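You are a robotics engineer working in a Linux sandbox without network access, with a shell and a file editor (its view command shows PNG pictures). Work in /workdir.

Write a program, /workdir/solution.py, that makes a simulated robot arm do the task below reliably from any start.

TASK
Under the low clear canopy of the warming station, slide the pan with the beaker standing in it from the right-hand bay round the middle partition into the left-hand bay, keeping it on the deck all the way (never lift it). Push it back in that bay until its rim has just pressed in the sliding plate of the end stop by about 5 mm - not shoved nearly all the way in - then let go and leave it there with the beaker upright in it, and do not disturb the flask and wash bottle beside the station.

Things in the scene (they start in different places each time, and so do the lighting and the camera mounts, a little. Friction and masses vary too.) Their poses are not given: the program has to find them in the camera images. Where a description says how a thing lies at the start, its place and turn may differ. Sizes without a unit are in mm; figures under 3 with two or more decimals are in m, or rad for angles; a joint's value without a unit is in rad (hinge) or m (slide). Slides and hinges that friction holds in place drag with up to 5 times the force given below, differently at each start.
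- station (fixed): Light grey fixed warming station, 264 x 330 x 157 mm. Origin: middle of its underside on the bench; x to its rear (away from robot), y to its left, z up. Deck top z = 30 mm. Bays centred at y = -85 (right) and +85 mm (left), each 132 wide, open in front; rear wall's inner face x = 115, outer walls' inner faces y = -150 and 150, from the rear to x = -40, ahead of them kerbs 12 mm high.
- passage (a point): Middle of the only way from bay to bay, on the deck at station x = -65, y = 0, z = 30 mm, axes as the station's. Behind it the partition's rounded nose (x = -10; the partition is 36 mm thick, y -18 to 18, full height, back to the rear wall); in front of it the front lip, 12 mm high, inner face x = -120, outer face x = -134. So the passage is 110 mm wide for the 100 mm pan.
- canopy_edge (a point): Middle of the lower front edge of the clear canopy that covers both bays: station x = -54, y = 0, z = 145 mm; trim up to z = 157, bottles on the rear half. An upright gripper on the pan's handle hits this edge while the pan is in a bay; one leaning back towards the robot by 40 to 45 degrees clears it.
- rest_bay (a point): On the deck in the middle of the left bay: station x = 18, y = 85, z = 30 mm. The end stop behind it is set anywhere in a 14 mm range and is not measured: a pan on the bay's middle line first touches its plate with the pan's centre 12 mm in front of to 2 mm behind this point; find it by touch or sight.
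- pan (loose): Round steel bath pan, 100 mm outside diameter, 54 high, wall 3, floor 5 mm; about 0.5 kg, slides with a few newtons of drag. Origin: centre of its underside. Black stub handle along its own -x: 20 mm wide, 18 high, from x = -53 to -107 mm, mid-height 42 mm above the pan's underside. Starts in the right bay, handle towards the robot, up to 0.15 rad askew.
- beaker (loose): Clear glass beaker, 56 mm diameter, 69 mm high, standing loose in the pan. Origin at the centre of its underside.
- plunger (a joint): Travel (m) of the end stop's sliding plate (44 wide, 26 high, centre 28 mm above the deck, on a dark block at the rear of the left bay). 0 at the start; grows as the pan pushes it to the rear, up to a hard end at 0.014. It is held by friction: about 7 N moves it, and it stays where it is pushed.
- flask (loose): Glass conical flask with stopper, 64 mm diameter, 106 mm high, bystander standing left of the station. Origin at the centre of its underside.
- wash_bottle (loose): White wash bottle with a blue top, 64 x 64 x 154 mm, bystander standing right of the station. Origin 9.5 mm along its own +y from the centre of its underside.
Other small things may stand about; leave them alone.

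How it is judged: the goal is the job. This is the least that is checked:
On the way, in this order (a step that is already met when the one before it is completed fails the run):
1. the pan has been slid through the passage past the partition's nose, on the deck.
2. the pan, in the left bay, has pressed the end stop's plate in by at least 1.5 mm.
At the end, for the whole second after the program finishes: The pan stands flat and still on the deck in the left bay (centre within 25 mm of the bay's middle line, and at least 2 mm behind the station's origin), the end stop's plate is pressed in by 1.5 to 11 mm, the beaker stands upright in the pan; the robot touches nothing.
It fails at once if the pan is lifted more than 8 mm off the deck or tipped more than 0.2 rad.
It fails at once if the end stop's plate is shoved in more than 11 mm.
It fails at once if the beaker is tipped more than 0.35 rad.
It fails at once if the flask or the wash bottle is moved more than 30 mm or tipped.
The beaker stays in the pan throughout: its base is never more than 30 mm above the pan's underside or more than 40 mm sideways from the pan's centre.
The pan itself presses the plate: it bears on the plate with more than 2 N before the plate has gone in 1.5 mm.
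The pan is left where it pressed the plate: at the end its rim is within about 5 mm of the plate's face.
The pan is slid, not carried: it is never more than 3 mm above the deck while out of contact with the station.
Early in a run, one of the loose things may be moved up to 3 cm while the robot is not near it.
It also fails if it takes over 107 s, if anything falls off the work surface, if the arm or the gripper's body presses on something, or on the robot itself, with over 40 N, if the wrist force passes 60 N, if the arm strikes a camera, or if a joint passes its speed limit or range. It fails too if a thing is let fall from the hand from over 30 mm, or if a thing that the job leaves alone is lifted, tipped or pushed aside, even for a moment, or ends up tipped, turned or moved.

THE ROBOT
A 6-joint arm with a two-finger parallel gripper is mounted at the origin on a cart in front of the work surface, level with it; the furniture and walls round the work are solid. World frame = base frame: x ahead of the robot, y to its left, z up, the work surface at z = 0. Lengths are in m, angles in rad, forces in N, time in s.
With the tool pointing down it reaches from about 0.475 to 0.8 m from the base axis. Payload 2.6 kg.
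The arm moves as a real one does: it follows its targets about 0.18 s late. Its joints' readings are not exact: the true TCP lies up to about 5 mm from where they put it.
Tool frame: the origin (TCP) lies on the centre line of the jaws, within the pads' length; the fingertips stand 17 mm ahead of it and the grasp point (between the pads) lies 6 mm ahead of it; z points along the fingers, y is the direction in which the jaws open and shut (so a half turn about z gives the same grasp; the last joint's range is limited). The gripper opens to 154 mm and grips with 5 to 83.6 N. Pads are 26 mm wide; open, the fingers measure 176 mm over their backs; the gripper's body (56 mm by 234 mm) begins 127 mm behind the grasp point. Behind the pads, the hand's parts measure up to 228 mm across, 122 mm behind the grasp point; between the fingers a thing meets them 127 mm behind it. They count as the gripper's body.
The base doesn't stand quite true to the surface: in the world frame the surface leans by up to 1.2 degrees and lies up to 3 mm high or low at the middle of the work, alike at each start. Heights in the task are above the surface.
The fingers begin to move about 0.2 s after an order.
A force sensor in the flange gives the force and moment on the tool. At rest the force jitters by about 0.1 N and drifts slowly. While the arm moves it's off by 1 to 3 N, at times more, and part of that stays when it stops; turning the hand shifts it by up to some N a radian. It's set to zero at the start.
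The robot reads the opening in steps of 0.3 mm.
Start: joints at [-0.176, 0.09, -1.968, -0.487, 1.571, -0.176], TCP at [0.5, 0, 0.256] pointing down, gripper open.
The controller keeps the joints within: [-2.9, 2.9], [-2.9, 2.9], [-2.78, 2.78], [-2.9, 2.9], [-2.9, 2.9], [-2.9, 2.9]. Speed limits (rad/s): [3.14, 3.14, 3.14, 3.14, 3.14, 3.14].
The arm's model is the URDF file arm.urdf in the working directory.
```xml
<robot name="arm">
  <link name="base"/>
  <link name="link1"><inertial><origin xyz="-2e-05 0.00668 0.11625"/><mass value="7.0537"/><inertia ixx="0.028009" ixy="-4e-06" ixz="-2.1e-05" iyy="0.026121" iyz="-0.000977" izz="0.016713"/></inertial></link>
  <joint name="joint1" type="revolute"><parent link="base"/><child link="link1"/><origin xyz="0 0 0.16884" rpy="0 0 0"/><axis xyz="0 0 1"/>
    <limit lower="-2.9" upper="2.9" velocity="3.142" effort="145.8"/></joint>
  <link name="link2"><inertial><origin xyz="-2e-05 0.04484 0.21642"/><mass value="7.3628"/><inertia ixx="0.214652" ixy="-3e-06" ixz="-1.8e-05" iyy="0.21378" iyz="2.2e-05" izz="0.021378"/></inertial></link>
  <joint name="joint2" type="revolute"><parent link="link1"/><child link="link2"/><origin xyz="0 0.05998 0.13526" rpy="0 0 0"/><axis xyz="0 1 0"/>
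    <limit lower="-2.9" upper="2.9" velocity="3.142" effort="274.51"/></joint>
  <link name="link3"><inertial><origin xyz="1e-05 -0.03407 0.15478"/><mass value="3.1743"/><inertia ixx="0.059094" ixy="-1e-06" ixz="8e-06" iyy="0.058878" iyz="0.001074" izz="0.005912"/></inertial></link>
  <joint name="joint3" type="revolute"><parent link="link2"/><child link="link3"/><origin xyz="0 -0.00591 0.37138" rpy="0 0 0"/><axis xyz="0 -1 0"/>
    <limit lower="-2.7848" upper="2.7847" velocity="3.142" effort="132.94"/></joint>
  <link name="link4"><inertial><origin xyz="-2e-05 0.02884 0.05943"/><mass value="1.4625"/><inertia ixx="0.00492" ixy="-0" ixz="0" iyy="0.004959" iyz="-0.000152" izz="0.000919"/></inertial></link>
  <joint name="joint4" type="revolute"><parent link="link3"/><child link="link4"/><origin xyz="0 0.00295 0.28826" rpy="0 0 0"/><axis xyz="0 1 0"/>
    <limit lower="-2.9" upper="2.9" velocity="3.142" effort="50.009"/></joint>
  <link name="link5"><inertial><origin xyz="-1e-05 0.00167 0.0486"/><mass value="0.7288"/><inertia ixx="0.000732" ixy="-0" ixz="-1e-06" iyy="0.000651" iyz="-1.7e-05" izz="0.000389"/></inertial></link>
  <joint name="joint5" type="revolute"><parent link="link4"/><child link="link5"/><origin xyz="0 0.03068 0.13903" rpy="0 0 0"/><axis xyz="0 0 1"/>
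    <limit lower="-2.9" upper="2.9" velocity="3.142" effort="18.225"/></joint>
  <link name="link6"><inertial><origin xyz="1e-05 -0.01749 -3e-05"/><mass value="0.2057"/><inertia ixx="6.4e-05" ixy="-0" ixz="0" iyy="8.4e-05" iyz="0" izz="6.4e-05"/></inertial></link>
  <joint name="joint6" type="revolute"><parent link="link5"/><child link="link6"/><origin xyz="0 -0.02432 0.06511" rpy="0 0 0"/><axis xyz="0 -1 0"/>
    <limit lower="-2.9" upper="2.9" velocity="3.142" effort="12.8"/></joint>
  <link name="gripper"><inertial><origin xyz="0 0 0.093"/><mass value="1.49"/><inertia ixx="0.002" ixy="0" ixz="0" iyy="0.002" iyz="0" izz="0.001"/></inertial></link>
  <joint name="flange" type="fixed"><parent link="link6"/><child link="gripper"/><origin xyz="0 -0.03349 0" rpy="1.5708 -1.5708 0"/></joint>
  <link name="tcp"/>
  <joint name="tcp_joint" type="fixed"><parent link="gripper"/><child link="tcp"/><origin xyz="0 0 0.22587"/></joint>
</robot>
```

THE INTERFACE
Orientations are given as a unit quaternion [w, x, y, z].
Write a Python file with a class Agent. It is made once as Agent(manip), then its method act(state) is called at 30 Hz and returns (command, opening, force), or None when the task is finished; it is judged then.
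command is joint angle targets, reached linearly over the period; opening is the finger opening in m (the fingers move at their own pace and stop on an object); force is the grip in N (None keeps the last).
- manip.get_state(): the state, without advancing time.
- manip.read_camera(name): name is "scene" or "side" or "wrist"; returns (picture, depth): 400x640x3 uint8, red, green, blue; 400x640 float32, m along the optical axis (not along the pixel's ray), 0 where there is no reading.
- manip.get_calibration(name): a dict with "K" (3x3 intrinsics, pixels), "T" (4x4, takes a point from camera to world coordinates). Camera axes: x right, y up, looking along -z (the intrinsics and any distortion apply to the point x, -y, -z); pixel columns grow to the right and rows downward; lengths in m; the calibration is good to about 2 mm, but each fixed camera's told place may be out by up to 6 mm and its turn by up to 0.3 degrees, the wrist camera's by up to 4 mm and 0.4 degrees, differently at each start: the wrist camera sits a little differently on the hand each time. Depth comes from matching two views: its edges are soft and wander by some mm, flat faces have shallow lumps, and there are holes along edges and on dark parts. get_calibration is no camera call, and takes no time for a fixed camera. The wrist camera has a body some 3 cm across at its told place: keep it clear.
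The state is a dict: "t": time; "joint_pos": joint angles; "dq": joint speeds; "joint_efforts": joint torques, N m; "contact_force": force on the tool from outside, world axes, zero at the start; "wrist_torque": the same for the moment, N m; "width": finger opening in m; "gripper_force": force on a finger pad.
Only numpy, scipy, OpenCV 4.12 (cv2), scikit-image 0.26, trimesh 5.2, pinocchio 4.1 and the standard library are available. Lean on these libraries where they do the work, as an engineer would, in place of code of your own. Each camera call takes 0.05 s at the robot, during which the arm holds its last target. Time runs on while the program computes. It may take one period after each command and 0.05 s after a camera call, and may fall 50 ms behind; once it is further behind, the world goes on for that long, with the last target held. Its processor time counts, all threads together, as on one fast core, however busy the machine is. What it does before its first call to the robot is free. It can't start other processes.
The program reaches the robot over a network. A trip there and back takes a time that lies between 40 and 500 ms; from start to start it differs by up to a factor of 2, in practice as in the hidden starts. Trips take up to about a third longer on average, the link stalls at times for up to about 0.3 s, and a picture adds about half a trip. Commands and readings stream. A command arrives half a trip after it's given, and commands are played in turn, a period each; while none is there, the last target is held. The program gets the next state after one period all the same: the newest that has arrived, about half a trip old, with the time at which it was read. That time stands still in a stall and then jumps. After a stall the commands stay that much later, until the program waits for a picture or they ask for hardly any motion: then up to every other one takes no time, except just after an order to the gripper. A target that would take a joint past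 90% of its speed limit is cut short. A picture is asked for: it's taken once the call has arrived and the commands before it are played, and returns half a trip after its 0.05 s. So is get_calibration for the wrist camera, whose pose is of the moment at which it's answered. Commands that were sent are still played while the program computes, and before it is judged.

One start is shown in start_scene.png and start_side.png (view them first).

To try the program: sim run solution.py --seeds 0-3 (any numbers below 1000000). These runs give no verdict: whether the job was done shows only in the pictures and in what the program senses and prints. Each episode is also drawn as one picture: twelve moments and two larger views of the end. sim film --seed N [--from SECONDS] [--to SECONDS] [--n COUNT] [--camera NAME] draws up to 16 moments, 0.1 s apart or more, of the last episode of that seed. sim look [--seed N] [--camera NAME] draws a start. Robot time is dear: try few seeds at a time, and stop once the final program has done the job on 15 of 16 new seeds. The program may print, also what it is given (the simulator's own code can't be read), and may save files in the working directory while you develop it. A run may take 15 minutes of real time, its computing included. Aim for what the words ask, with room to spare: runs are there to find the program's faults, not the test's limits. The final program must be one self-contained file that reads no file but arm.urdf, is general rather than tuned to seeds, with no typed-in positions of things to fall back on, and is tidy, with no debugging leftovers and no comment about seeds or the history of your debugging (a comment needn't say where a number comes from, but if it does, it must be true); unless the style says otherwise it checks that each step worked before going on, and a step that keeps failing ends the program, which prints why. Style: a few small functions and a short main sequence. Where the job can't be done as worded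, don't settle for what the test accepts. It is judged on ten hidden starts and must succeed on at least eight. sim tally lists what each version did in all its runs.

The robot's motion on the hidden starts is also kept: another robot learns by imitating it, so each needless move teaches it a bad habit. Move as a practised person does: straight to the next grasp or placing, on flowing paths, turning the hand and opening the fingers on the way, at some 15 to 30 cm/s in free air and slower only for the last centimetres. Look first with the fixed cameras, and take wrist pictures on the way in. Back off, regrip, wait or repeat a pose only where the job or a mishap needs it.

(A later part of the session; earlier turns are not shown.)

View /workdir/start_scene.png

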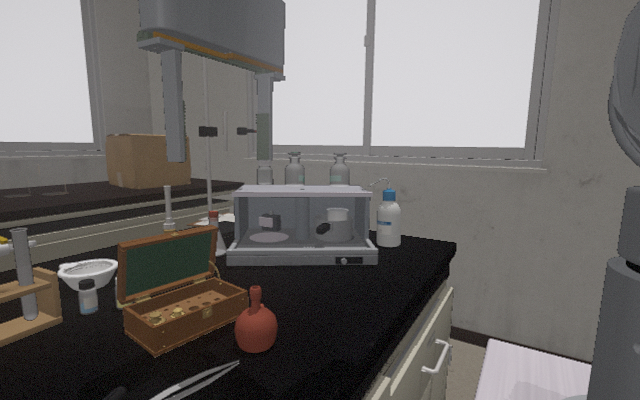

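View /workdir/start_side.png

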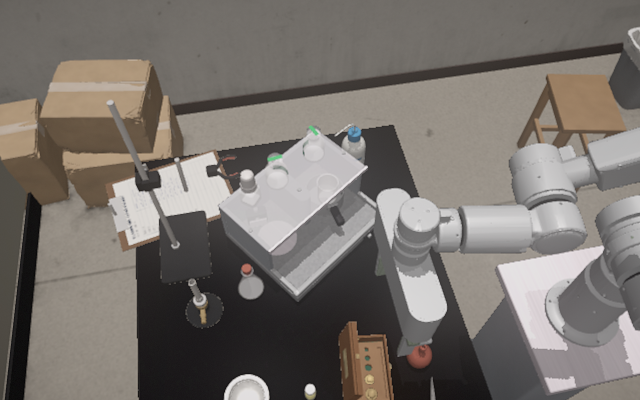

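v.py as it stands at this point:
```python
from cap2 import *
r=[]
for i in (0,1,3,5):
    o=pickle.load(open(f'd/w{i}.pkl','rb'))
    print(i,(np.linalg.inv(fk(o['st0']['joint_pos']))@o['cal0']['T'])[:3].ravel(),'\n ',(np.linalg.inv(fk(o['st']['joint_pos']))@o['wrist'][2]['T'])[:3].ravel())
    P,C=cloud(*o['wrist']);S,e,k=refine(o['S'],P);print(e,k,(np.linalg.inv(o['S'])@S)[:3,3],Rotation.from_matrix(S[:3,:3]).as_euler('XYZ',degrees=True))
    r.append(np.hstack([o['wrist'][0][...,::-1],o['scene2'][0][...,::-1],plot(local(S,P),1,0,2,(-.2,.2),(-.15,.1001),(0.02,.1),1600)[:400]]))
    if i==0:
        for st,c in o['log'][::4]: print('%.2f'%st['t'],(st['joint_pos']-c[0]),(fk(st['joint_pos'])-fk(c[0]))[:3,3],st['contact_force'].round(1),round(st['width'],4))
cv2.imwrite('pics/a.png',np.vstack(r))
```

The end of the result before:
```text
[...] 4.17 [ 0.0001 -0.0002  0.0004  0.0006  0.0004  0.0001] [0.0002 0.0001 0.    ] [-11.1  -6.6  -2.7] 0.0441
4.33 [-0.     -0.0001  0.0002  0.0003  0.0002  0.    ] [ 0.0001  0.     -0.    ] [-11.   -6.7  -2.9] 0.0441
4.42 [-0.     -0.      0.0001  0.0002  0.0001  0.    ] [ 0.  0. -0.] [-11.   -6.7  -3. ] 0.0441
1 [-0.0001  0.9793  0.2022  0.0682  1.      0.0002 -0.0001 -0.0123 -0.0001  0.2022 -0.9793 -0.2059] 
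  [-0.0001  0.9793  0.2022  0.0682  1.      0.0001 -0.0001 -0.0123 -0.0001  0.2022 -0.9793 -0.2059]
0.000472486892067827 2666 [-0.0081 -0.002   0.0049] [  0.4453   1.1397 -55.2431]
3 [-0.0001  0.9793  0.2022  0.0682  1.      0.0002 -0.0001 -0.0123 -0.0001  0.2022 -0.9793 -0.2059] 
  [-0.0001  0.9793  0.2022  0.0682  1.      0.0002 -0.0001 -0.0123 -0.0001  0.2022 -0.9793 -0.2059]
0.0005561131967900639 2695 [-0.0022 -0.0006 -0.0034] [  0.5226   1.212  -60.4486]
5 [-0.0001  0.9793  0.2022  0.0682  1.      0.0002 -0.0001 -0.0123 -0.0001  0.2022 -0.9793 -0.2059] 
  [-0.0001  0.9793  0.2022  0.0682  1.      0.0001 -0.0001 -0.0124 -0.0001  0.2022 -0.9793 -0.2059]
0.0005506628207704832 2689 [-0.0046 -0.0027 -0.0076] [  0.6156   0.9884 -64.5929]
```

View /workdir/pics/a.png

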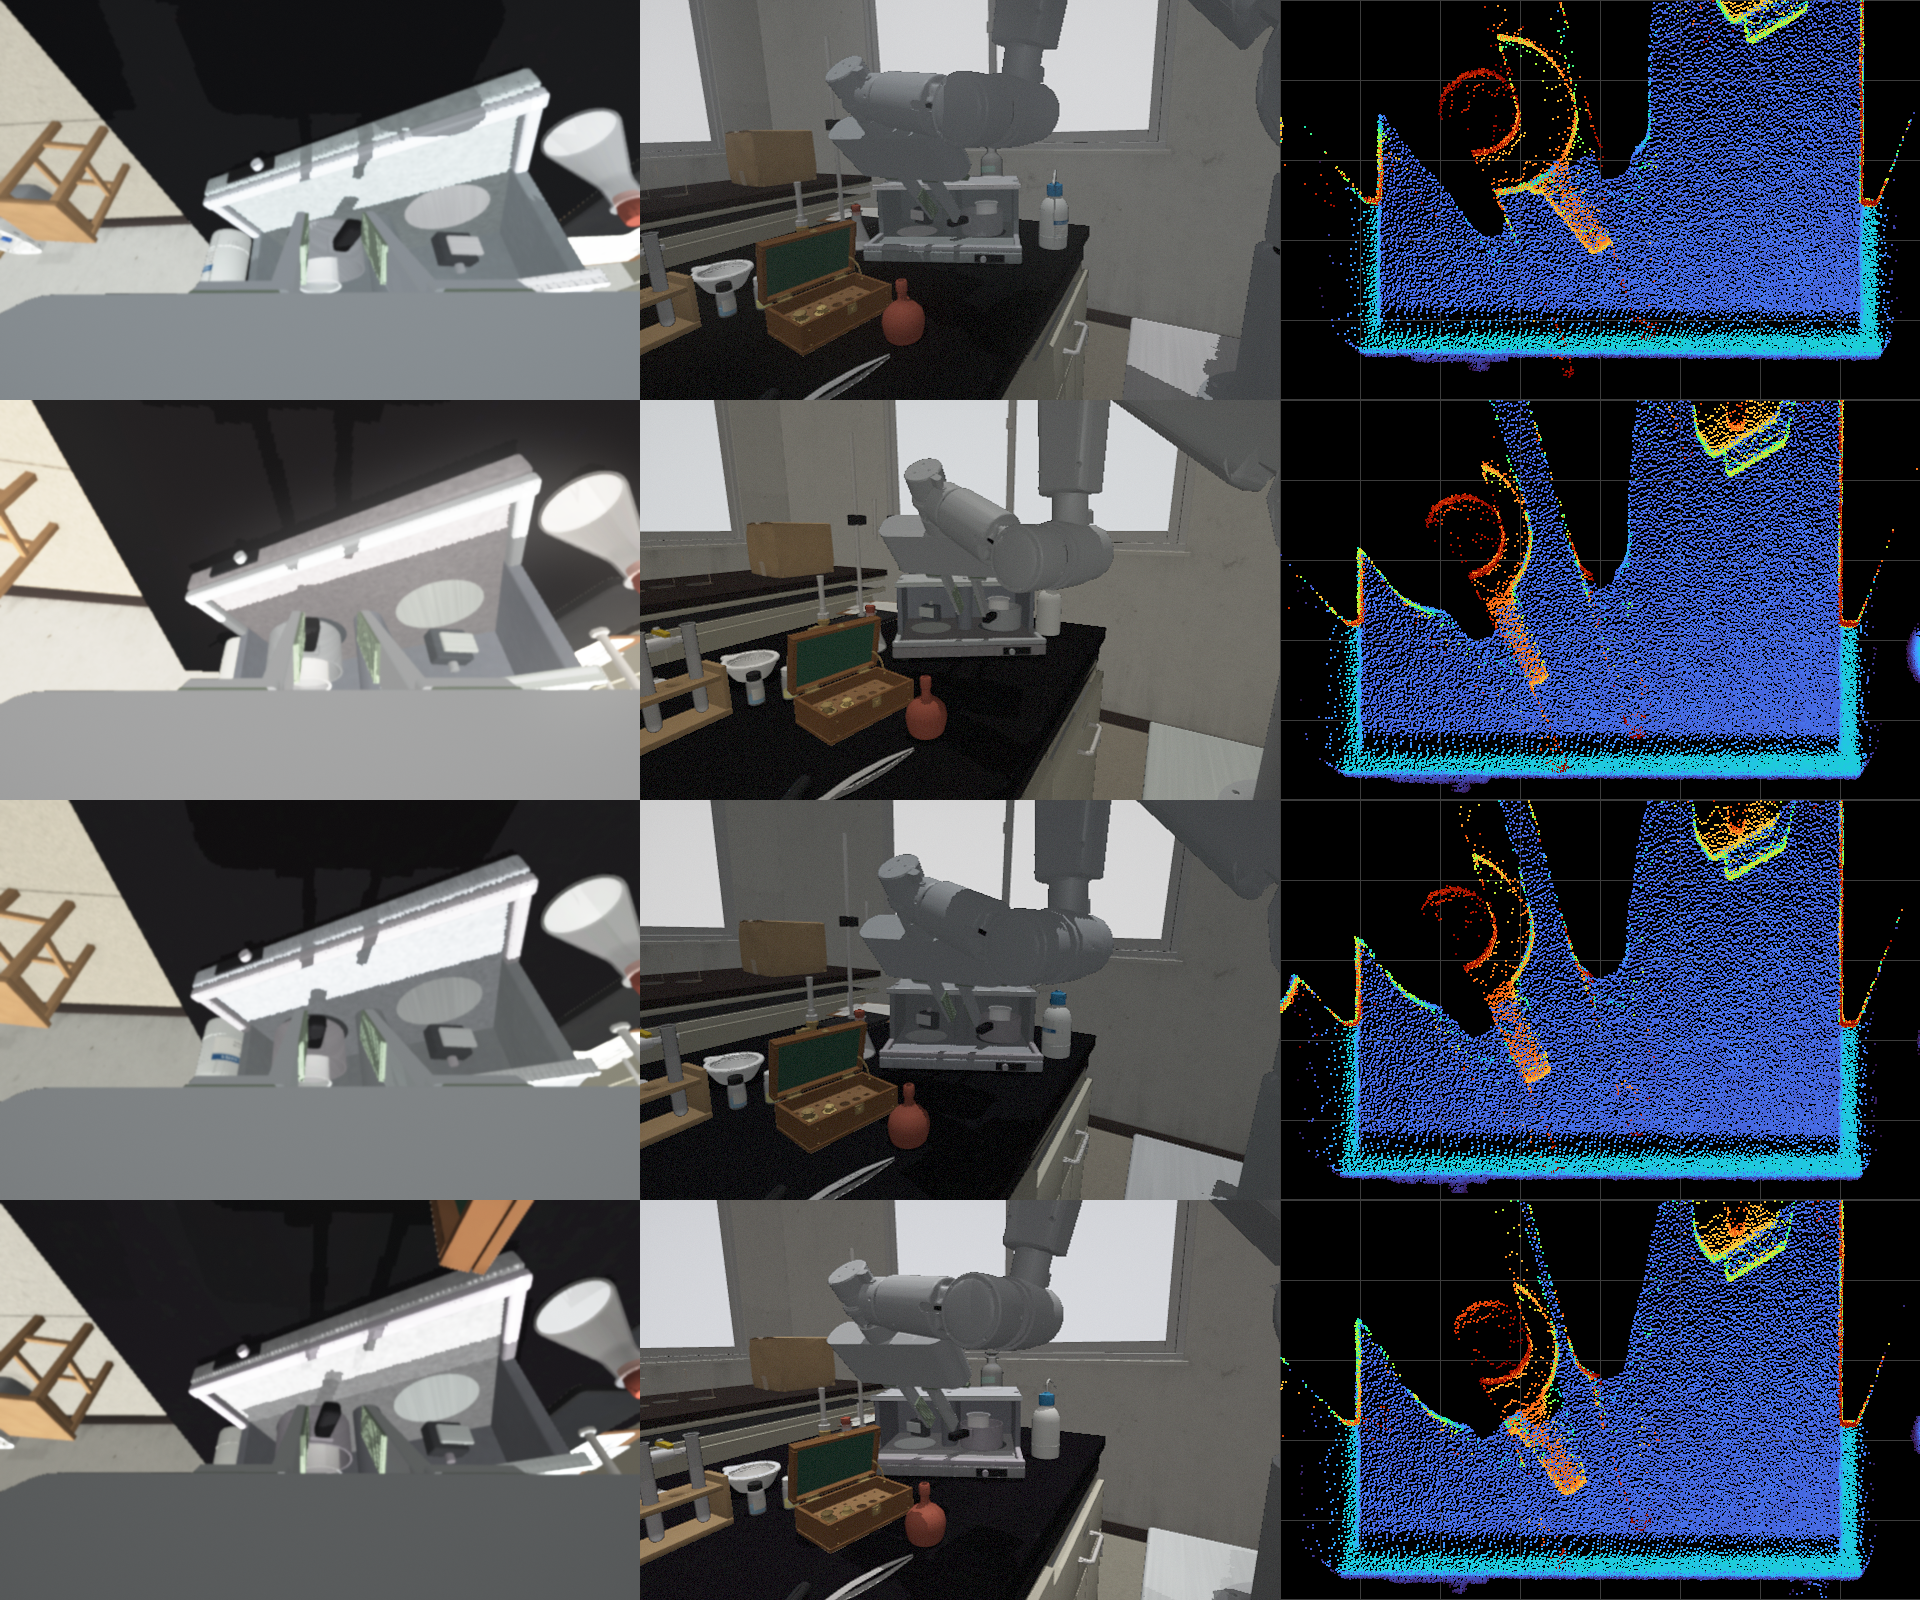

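```bash
cd /workdir; cat > solution.py <<'E'
"""Slide the pan round the warming station's partition and press in the end stop's plate.

The fixed cameras find the station and the pan; one wrist picture on the way in refines them and
finds the plate. The pan is led by its handle, and the last millimetres are done by touch.
Poses are 4x4 matrices; those of the pan, the plate and the grip are in the station's frame.
"""
from collections import namedtuple
from itertools import product
from pathlib import Path

import cv2
import numpy as np
import pinocchio as pin
import trimesh
from scipy.interpolate import BSpline
from scipy.optimize import least_squares
from scipy.spatial import cKDTree
from scipy.spatial.transform import Rotation

DT = 1 / 30

DECK_Z, CANOPY_TOP_Z, CANOPY_MID_X = 0.030, 0.152, 0.038
BAY_Y, PASSAGE_X = 0.085, -0.065
NOSE_X, NOSE_RADIUS = 0.008, 0.018
PAN_RADIUS, HANDLE_WIDTH = 0.050, 0.020

GRASP_POINT = (-0.094, 0, 0.044)                       # in the pan's frame
GRASP_AHEAD_OF_TCP = 0.006
LOOK_OPENING, GRASP_OPENING = 0.080, 0.044
PINCH_GRIP, SLIDE_GRIP, PRESS_GRIP = 6, 45, 80         # N
CLEARANCE = 0.009                                      # wanted between hand and station

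PRESS_DEPTH = 0.005
TOUCH_RANGE = 0.008                                    # felt for either side of the seen plate
TOUCH_SPEED = 0.008
TOUCH_FORCE, JAM_FORCE, PRESS_FORCE_LIMIT = 4.0, 30, 50
DECK_FORCE, DECK_GAIN = 2.0, 0.00015                   # N onto the deck; m/s per N of error


class Failure(Exception):
    """A step did not work."""


# ---------------------------------------------------------------- geometry

def pose(xyz=(0, 0, 0), rotvec=(0, 0, 0)):
    T = np.eye(4)
    T[:3, :3] = Rotation.from_rotvec(rotvec).as_matrix()
    T[:3, 3] = xyz
    return T


def on_deck(x, y, yaw):
    return pose((x, y, DECK_Z), (0, 0, yaw))


def yaw_of(T):
    return np.arctan2(T[1, 0], T[0, 0])


def into(T, points):
    return (points - T[:3, 3]) @ T[:3, :3]


def out_of(T, points):
    return points @ T[:3, :3].T + T[:3, 3]


def blend(u, start=0.0, end=1.0):
    u = np.clip((u - start) / (end - start), 0, 1)
    return u * u * (3 - 2 * u)


def box(x, y, z):
    """A box mesh from its three ranges in mm."""
    return trimesh.creation.box(bounds=np.sort([x, y, z]).T / 1000)


def upright(mesh, x, z):
    return mesh.apply_translation((x, 0, z - mesh.bounds[0, 2]))


def surface(parts, spacing):
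    """Points and normals on the outside of a union of convex meshes."""
    points, normals = [], []
    for part in parts:
        p, face = trimesh.sample.sample_surface(part, int(part.area / spacing ** 2), seed=0)
        n = part.face_normals[face]
        keep = np.ones(len(p), bool)
        for other in parts:
            if other is not part:
                offsets = (other.triangles[:, 0] * other.face_normals).sum(1)
                keep &= ((p + 1e-4 * n) @ other.face_normals.T > offsets).any(1)
        points.append(p[keep])
        normals.append(n[keep])
    return np.vstack(points), np.vstack(normals)


STATION = surface([
    box((-134, 130), (-165, 165), (8, 30)),                                # base
    box((-134, -120), (-164, 164), (30, 42)),                              # lip
    box((115, 130), (-164, 164), (30, 145)),                               # rear wall
    box((-54, 130), (-165, 165), (145, 152)),                              # canopy
    box((-54, -48), (-165, 165), (152, 157)),                              # trim
    box((8, 115), (-18, 18), (30, 145)),                                   # partition
    upright(trimesh.creation.cylinder(NOSE_RADIUS, 0.115), NOSE_X, DECK_Z),
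    *[box((-120, -40), (150 * s, 164 * s), (30, 42)) for s in (-1, 1)],    # kerbs
    *[box((-40, 115), (150 * s, 164 * s), (30, 145)) for s in (-1, 1)],    # outer walls
], 0.0025)
PAN = surface([upright(trimesh.creation.annulus(0.047, PAN_RADIUS, 0.054, sections=96), 0, 0),
               box((-107, -53), (-10, 10), (33, 51))], 0.0012)
PLATE = surface([box((0, 2), (-22, 22), (15, 41))], 0.001)
HAND = surface([box((-28, 28), (-117, 117), (-150, -116)),                 # body
                *[box((-13, 13), (22 * s, 33 * s), (-116, 17)) for s in (-1, 1)]], 0.006)
STATION_TREE = cKDTree(STATION[0])


# ---------------------------------------------------------------- seeing

View = namedtuple("View", "points eye")


def depth_view(depth, K, T):
    v, u = np.nonzero(depth)
    z = depth[v, u]
    rays = np.c_[(u - K[0, 2]) / K[0, 0], (K[1, 2] - v) / K[1, 1], -np.ones(len(z))]
    return View(out_of(T, rays * z[:, None]), T[:3, 3])


def within(points, low, high):
    return points[((points > low) & (points < high)).all(1)]


def register(name, model, T, view, free, reaches, least):
    """Refine pose T by point-to-plane ICP on the model's faces that are turned to the camera."""
    points, normals = model
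    facing = ((into(T, view.eye) - points) * normals).sum(1) > 0
    points, normals = points[facing], normals[facing]
    tree = cKDTree(points, balanced_tree=False)
    near = within(into(T, view.points), points.min(0) - reaches[0], points.max(0) + reaches[0])
    near = out_of(T, near[::1 + len(near) // 4000])
    for reach in np.repeat(reaches, 4):
        p = into(T, near)
        distance, index = tree.query(p, distance_upper_bound=reach)
        p, index = p[distance < reach], index[distance < reach]
        if len(p) < least:
            raise Failure(f"the {name} does not match the picture")
        n = normals[index]
        error = ((p - points[index]) * n).sum(1)
        weight = 1 / np.hypot(1, 4 * error / reach)
        jacobian = np.c_[n, np.cross(p, n)][:, free]
        step = np.zeros(6)
        step[free] = np.linalg.lstsq(jacobian * weight[:, None], error * weight, rcond=1e-4)[0]
        T = T @ pose(step[:3], step[3:])
    return T


def guess_station(view):
    """The station's rough pose, from the largest level patch at the height of its canopy."""
    low = within(view.points[::20], (0.3, -1, -0.025), (1, 1, 0.025))
    a, b, c = least_squares(lambda v: low[:, :2] @ v[:2] + v[2] - low[:, 2], np.zeros(3),
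                            loss="cauchy", f_scale=0.002).x
    bench = pose((0, 0, c), (b, -a, 0))
    top = within(into(bench, view.points), (0, -1, CANOPY_TOP_Z - 0.01), (1, 1, CANOPY_TOP_Z + 0.01))
    cells = tuple(((top[:, :2] + 1) / 0.008).astype(int).T)
    grid = np.zeros((250, 250), np.uint8)
    grid[cells] = 1
    grid = cv2.morphologyEx(grid, cv2.MORPH_OPEN, np.ones((3, 3)))
    _, labels, stats, _ = cv2.connectedComponentsWithStats(grid)
    areas = stats[1:, cv2.CC_STAT_AREA]
    if areas.max(initial=0) < 300:
        raise Failure("the station's canopy is not in sight")
    centre, (w, h), degrees = cv2.minAreaRect(np.float32(top[labels[cells] == 1 + areas.argmax(), :2]))
    yaw = np.radians(degrees + 90 * (w > h))
    if np.dot(centre, (np.cos(yaw), np.sin(yaw))) < 0:
        yaw -= np.pi
    return bench @ pose((*centre, 0), (0, 0, yaw)) @ pose((-CANOPY_MID_X, 0, 0))


def find_station(view, guess):
    """The station's pose, and a view in its frame of what stands on the deck."""
    station = register("station", STATION, guess, view, list(range(6)), (0.025, 0.01, 0.005), 800)
    points = within(into(station, view.points), (-0.125, -0.146, 0.038), (0.11, 0.146, 0.086))
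    loose = STATION_TREE.query(points, distance_upper_bound=0.005)[0] > 0.005
    return station, View(points[loose], into(station, view.eye))


def find_pan(deck):
    """Vote for the centre of the pan's wall, then for the handle's direction, then refine."""
    wall = within(deck.points, (-0.12, -0.15, 0), (0.11, 0, 0.06))[:, :2]
    centres = np.mgrid[-0.07:0.066:0.003, -0.103:-0.04:0.003].reshape(2, -1).T
    radii = np.linalg.norm(wall[::1 + len(wall) // 300] - centres[:, None], axis=2)
    centre = centres[(abs(radii - PAN_RADIUS) < 0.003).sum(1).argmax()]
    dx, dy = (centre - deck.points[deck.points[:, 2] > 0.06, :2]).T
    angles = np.arctan2(dy, dx)[(abs(np.hypot(dx, dy) - 0.088) < 0.022) & (dx > 0.02)]
    if len(angles) < 10:
        raise Failure("the pan's handle is not in sight")
    guess = on_deck(*centre, np.median(angles))
    return register("pan", PAN, guess, deck, [0, 1, 5], (0.008, 0.004), 150)


def find_plate(deck):
    """The pose of the plate's face: the foremost upright plane in the rear of the left bay."""
    points = within(deck.points, (0.03, 0.05, 0.048), (0.1, 0.135, 0.068))
    if len(points) < 50:
        raise Failure("the end stop is not in sight")

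    def face(yaw):
        depth = points[:, :2] @ (np.cos(yaw), np.sin(yaw))
        return points[depth < np.percentile(depth, 3) + 0.003]

    yaw = max(np.arange(-0.8, 0.81, 0.04), key=lambda a: len(face(a)))
    plate = on_deck(*face(yaw)[:, :2].mean(0), yaw)
    plate = register("plate", PLATE, plate, View(points, deck.eye), [0, 5], (0.003,), 40)
    across = within(into(plate, points), (-0.002, -0.035, 0), (0.002, 0.035, 1))[:, 1]
    return plate @ pose((0, np.percentile(across, (3, 97)).mean(), 0))


# ---------------------------------------------------------------- planning

def grip_pose(pan, lean, yaw):
    """The tool's pose on the pan's handle, leaning back by lean and heading along yaw."""
    return (pose(out_of(pan, np.array(GRASP_POINT)), (0, 0, yaw))
            @ pose(rotvec=(0, np.pi - lean, 0)) @ pose((0, 0, -GRASP_AHEAD_OF_TCP)))


def backed_off(grip, yaw, back, up):
    return pose((-back * np.cos(yaw), -back * np.sin(yaw), up)) @ grip


def choose_grip(pan):
    """The hand's lean and heading, as nearly in line with the handle as the station leaves room."""
    skew = yaw_of(pan)
    options = product(np.radians((42, 45, 48, 51)), np.arange(0, 0.31, 0.05))
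    best = (0,)
    for lean, twist in sorted(options, key=lambda o: 3 * o[0] + o[1]):
        yaw = skew - np.clip(skew, -twist, twist)
        hand = out_of(grip_pose(pan, lean, yaw), HAND[0])
        best = max(best, (STATION_TREE.query(hand, distance_upper_bound=CLEARANCE)[0].min(), lean, yaw))
        if best[0] >= CLEARANCE:
            break
    if best[0] < CLEARANCE / 3:
        raise Failure("the hand has no room at the pan's handle")
    return best[1:]


def touch_pose(plate):
    """The pan's pose when its rim meets the plate, with the handle in line with the push."""
    lane = BAY_Y + np.clip(out_of(plate, np.array((-PAN_RADIUS, 0, 0)))[1] - BAY_Y, -0.004, 0.004)
    x, y, _ = out_of(plate, np.outer(np.linspace(-0.022, 0.022, 45), (0, 1, 0))).T
    bearing = np.arcsin(np.clip((y - lane) / PAN_RADIUS, -1, 1))
    centre_x = x - PAN_RADIUS * np.cos(bearing)
    return on_deck(centre_x.min(), lane, bearing[centre_x.argmin()])


def timed_curve(corners, speed, ramp, end_speed=0.0):
    """A point and the share of the way done for each period along a rounded polygon."""
    degree = min(2, len(corners) - 1)
    knots = np.r_[[0] * degree, np.linspace(0, 1, len(corners) - degree + 1), [1] * degree]
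    curve, u = BSpline(knots, np.array(corners), degree), np.linspace(0, 1, 400)
    way = np.r_[0, np.cumsum(np.linalg.norm(np.diff(curve(u), axis=0), axis=1))]
    t = np.arange(DT, max(way[-1] / speed, ramp) + ramp, DT)
    pace = blend(t, 0, ramp) * (speed - (speed - end_speed) * blend(t, t[-1] - ramp, t[-1]))
    share = np.cumsum(pace) / pace.sum()
    return zip(curve(np.interp(share * way[-1], way, u)), share)


# ---------------------------------------------------------------- the robot

class Arm:
    """Kinematics and tool motions. Motions are generators that yield one command a period."""

    def __init__(self):
        urdf = Path("arm.urdf") if Path("arm.urdf").exists() else Path(__file__).with_name("arm.urdf")
        self.model = pin.buildModelFromUrdf(str(urdf))
        self.data = self.model.createData()
        self.frame = self.model.getFrameId("tcp")
        self.state = self.joints = None
        self.opening, self.grip = LOOK_OPENING, PINCH_GRIP

    def fk(self, joints):
        pin.framesForwardKinematics(self.model, self.data, joints)
        return self.data.oMf[self.frame].homogeneous

    def tool(self):
        return self.fk(self.state["joint_pos"])

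    def lag(self):
        return np.linalg.norm((self.fk(self.joints) - self.tool())[:3, 3])

    def force(self, frame):
        return self.state["contact_force"] @ frame[:3, :3]

    def command(self, target):
        q = self.joints
        for _ in range(3):
            error = pin.log6(np.linalg.inv(self.fk(q)) @ target).vector
            J = pin.computeFrameJacobian(self.model, self.data, q, self.frame)
            q = q + np.linalg.solve(J.T @ J + 1e-6 * np.eye(6), J.T @ error)
        if (abs(q) > self.model.upperPositionLimit - 0.03).any():
            raise Failure("the path leaves the arm's range")
        self.joints = q
        return q, self.opening, self.grip

    def move(self, goal, speed, ramp, via=()):
        start = self.fk(self.joints)
        turn = pin.log3(start[:3, :3].T @ goal[:3, :3])
        for point, share in timed_curve([start[:3, 3], *via, goal[:3, 3]], speed, ramp):
            target = start @ pose(rotvec=share * turn)
            target[:3, 3] = point
            yield self.command(target)

    def wait(self, done, complaint, seconds=3.0):
        for _ in range(int(seconds / DT)):
            if done():
                return
            yield self.joints, self.opening, self.grip
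        raise Failure(complaint)


def take_handle(arm, station, pan, lean, yaw):
    """Come in along the handle and pinch it lightly, so that it can still swivel between the pads."""
    grip = grip_pose(pan, lean, yaw)
    arm.opening = GRASP_OPENING
    yield from arm.move(station @ grip, 0.15, 0.4, [(station @ backed_off(grip, yaw, 0.04, 0.02))[:3, 3]])
    yield from arm.wait(lambda: arm.lag() < 0.012, "the hand did not reach the handle")
    arm.opening = 0
    yield from arm.wait(lambda: arm.state["width"] < GRASP_OPENING - 0.003, "the fingers did not close")
    free_force = arm.force(station)
    yield from arm.wait(lambda: arm.state["gripper_force"] > PINCH_GRIP / 2
                        and abs(arm.state["width"] - HANDLE_WIDTH) < 0.011, "the fingers missed the handle")
    return free_force


def slide_round(arm, station, pan, goal, lean, yaw, free_force):
    """Lead the pan through the passage to goal, resting on the deck. Returns the last grip pose."""
    (x0, y0), (x1, y1) = pan[:2, 3], goal[:2, 3]
    corners = [(x0, y0), ((x0 + PASSAGE_X) / 2, -BAY_Y), (PASSAGE_X, -0.9 * BAY_Y), (PASSAGE_X, 0),
               (PASSAGE_X, y1), (x1, y1)]
    rise = 0.0
    for (x, y), share in timed_curve(corners, 0.11, 0.6, TOUCH_SPEED):
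        heading = yaw + (yaw_of(goal) - yaw) * blend(share, 0.45, 0.95)
        twist = (yaw_of(pan) - yaw) * (1 - blend(share, 0, 0.15))
        arm.grip = SLIDE_GRIP if abs(twist) < 0.08 else PINCH_GRIP
        force = arm.force(station) - free_force
        if np.linalg.norm(force) > JAM_FORCE:
            raise Failure("the pan jammed on its way round the partition")
        rise = np.clip(rise + DECK_GAIN * (force[2] - DECK_FORCE) * DT, -0.002, 0.002)
        grip = pose((0, 0, rise)) @ grip_pose(on_deck(x, y, heading + twist), lean, heading)
        yield arm.command(station @ grip)
    if abs(arm.state["width"] - HANDLE_WIDTH) > 0.004:
        raise Failure("the handle slipped in the fingers")
    return grip


def press_plate(arm, station, grip):
    """Creep to the rear until the plate is felt, then on by PRESS_DEPTH. Returns the depth felt."""
    def travel():
        return into(station, arm.tool()[:3, 3])[0] - grip[0, 3]

    arm.grip = PRESS_GRIP
    sent, end, touch, felt = 0.0, 2 * TOUCH_RANGE + PRESS_DEPTH, None, []
    for _ in range(int(8 / DT)):
        felt.append((travel(), -arm.force(station)[0]))
        if touch is None:
            touch = find_touch(np.array(felt))
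        if touch is not None:
            place, drag = touch
            end = place + PRESS_DEPTH
            if travel() > end - 0.0007 or felt[-1][1] - drag > PRESS_FORCE_LIMIT:
                return travel() - place
        sent = min(sent + TOUCH_SPEED * DT, end)
        yield arm.command(station @ pose((sent, 0, 0)) @ grip)
    raise Failure("the plate was not felt" if touch is None else "the plate did not give way")


def find_touch(felt):
    """From rows of travel and push: where the push rose above the pan's drag, and that drag."""
    travel, push = felt[felt[:, 0] > -0.003].T
    if len(push) < 10:
        return None
    drag = np.median(push[:-3])
    if push[-3:].min() < drag + TOUCH_FORCE:
        return None
    return travel[push < drag + TOUCH_FORCE][-1], drag


class Agent:
    def __init__(self, manip):
        self.manip = manip
        self.arm = Arm()
        self.steps = self.job()

    def act(self, state):
        self.arm.state = state
        try:
            return next(self.steps, None)
        except Failure as why:
            print(f"Stopped: {why}.")
            return None

    def fixed_view(self, name):
        calibration = self.manip.get_calibration(name)
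        return depth_view(self.manip.read_camera(name)[1], calibration["K"], calibration["T"])

    def wrist_camera(self):
        """The wrist camera's intrinsics and its pose on the hand; the arm must be at rest."""
        calibration = self.manip.get_calibration("wrist")
        self.arm.state = self.manip.get_state()
        return calibration["K"], np.linalg.inv(self.arm.tool()) @ calibration["T"]

    def wrist_view(self, K, mount):
        depth = self.manip.read_camera("wrist")[1]
        self.arm.state = self.manip.get_state()
        return depth_view(depth * (depth > 0.15), K, self.arm.tool() @ mount)

    def job(self):
        arm = self.arm
        guess = guess_station(self.fixed_view("side"))
        station, deck = find_station(self.fixed_view("scene"), guess)
        pan = find_pan(deck)
        lean, yaw = choose_grip(pan)
        camera = self.wrist_camera()
        arm.joints = arm.state["joint_pos"]

        yield from arm.move(station @ backed_off(grip_pose(pan, lean, yaw), yaw, 0.07, 0.045), 0.25, 0.5)
        yield from arm.wait(lambda: arm.lag() < 0.005, "the hand did not reach the station")
        station, deck = find_station(self.wrist_view(*camera), station)
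        pan, touch = find_pan(deck), touch_pose(find_plate(deck))
        lean, yaw = choose_grip(pan)

        free_force = yield from take_handle(arm, station, pan, lean, yaw)
        goal = pose((-TOUCH_RANGE, 0, 0)) @ touch
        grip = yield from slide_round(arm, station, pan, goal, lean, yaw, free_force)
        depth = yield from press_plate(arm, station, grip)

        arm.opening = GRASP_OPENING
        yield from arm.wait(lambda: arm.state["width"] > HANDLE_WIDTH + 0.004, "the fingers did not open")
        yield from arm.move(station @ backed_off(grip, yaw_of(touch), 0.03, 0.05), 0.2, 0.35)
        yield from arm.wait(lambda: arm.lag() < 0.02, "the hand did not come clear")
        print(f"Done: the plate was felt to go in by {1000 * depth:.1f} mm.")
E
cat > v.py <<'E'
from solution import *
import pickle,time,u
A=Arm();r=[]
f=lambda T:(round(T[0,3]*1e3,1),round(T[1,3]*1e3,1),round(yaw_of(T),3))
V=lambda o:depth_view(o[1],o[2]['K'],o[2]['T'])
for n in 'w0 w1 w3 w5 s2 s4'.split():
    o=pickle.load(open(f'd/{n}.pkl','rb'));t=time.process_time()
    S,deck=find_station(V(o['scene']),guess_station(V(o['side'])));pan=find_pan(deck);print(n,'scene',np.array(f(pan)),np.array(choose_grip(pan)),time.process_time()-t)
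    if n[0]=='w':
        t=time.process_time();v=V(o['wrist']);S2,deck=find_station(v,S);pan=find_pan(deck);pl=find_plate(deck)
        print('   wrist',np.array(f(pan)),np.array(choose_grip(pan)),'plate',np.array(f(pl)),np.array(f(touch_pose(pl))),into(S,S2[:3,3]),S2[2,:2],time.process_time()-t)
        im=u.plot(into(S2,v.points),1,0,2,(-.18,.18),(-.15,.13),(0.034,.086),2600)
        px=lambda p:(int((p[1]+.18)*2600),int((.13-p[0])*2600))
        cv2.circle(im,px(pan[:3,3]),130,(255,255,255));cv2.circle(im,px((.008,0)),47,(255,255,255))
        for T,c in((pan,[(-.107,-.01,0),(-.053,-.01,0),(-.053,.01,0),(-.107,.01,0)]),(pl,[(0,-.022,0),(0,.022,0)]),(np.eye(4),[(-.12,-.15,0),(.115,-.15,0),(.115,.15,0),(-.12,.15,0)]),(np.eye(4),[(-.134,-.165,0),(-.134,.165,0)])):
            cv2.polylines(im,[np.array([px(p) for p in out_of(T,np.array(c))])],True,(255,255,255))
        r.append(im)
cv2.imwrite('pics/a.png',np.vstack([np.hstack(r[:2]),np.hstack(r[2:])]))
E
python3 v.py
```

View /workdir/pics/a.png

```text
w0 scene [ 16.2   -77.9    -0.695] [ 0.733  -0.5454] 0.7461746360000001
   wrist [ 16.6   -78.1    -0.695] [ 0.733  -0.5449] plate [70.7  97.2  -0.53] [10.7   89.    -0.217] [-0.0032  0.0069  0.0002] [-0.0186 -0.0195] 0.5141256410000001
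w1 scene [ 16.5   -92.6    -0.531] [ 0.733  -0.5306] 0.5768931519999998
   wrist [ 16.5   -93.6    -0.589] [ 0.733  -0.5894] plate [63.7   97.6   -0.532] [ 3.6   89.    -0.208] [-0.0082 -0.0018  0.0053] [-0.0183 -0.0122] 0.5079611450000003
w3 scene [ 20.3   -90.3    -0.537] [ 0.733 -0.537] 0.5418642760000001
   wrist [ 19.9   -93.     -0.559] [ 0.733  -0.5587] plate [61.3   97.4   -0.535] [ 1.2   89.    -0.211] [-0.0023 -0.0005 -0.0032] [-0.018  -0.0143] 0.5892254360000004
w5 scene [  7.4   -75.3    -0.611] [ 0.733  -0.6113] 0.7429638569999995
   wrist [  7.9   -77.2    -0.632] [ 0.733  -0.6319] plate [60.6   97.4   -0.529] [ 0.6   89.    -0.214] [-0.0048 -0.0026 -0.0074] [-0.0167 -0.0112] 0.7312858590000006
s2 scene [ 11.4   -82.7    -0.658] [ 0.733  -0.6082] 0.7213770510000002
s4 scene [ 22.1   -84.3    -0.547] [ 0.733  -0.5472] 0.7822928489999992
```

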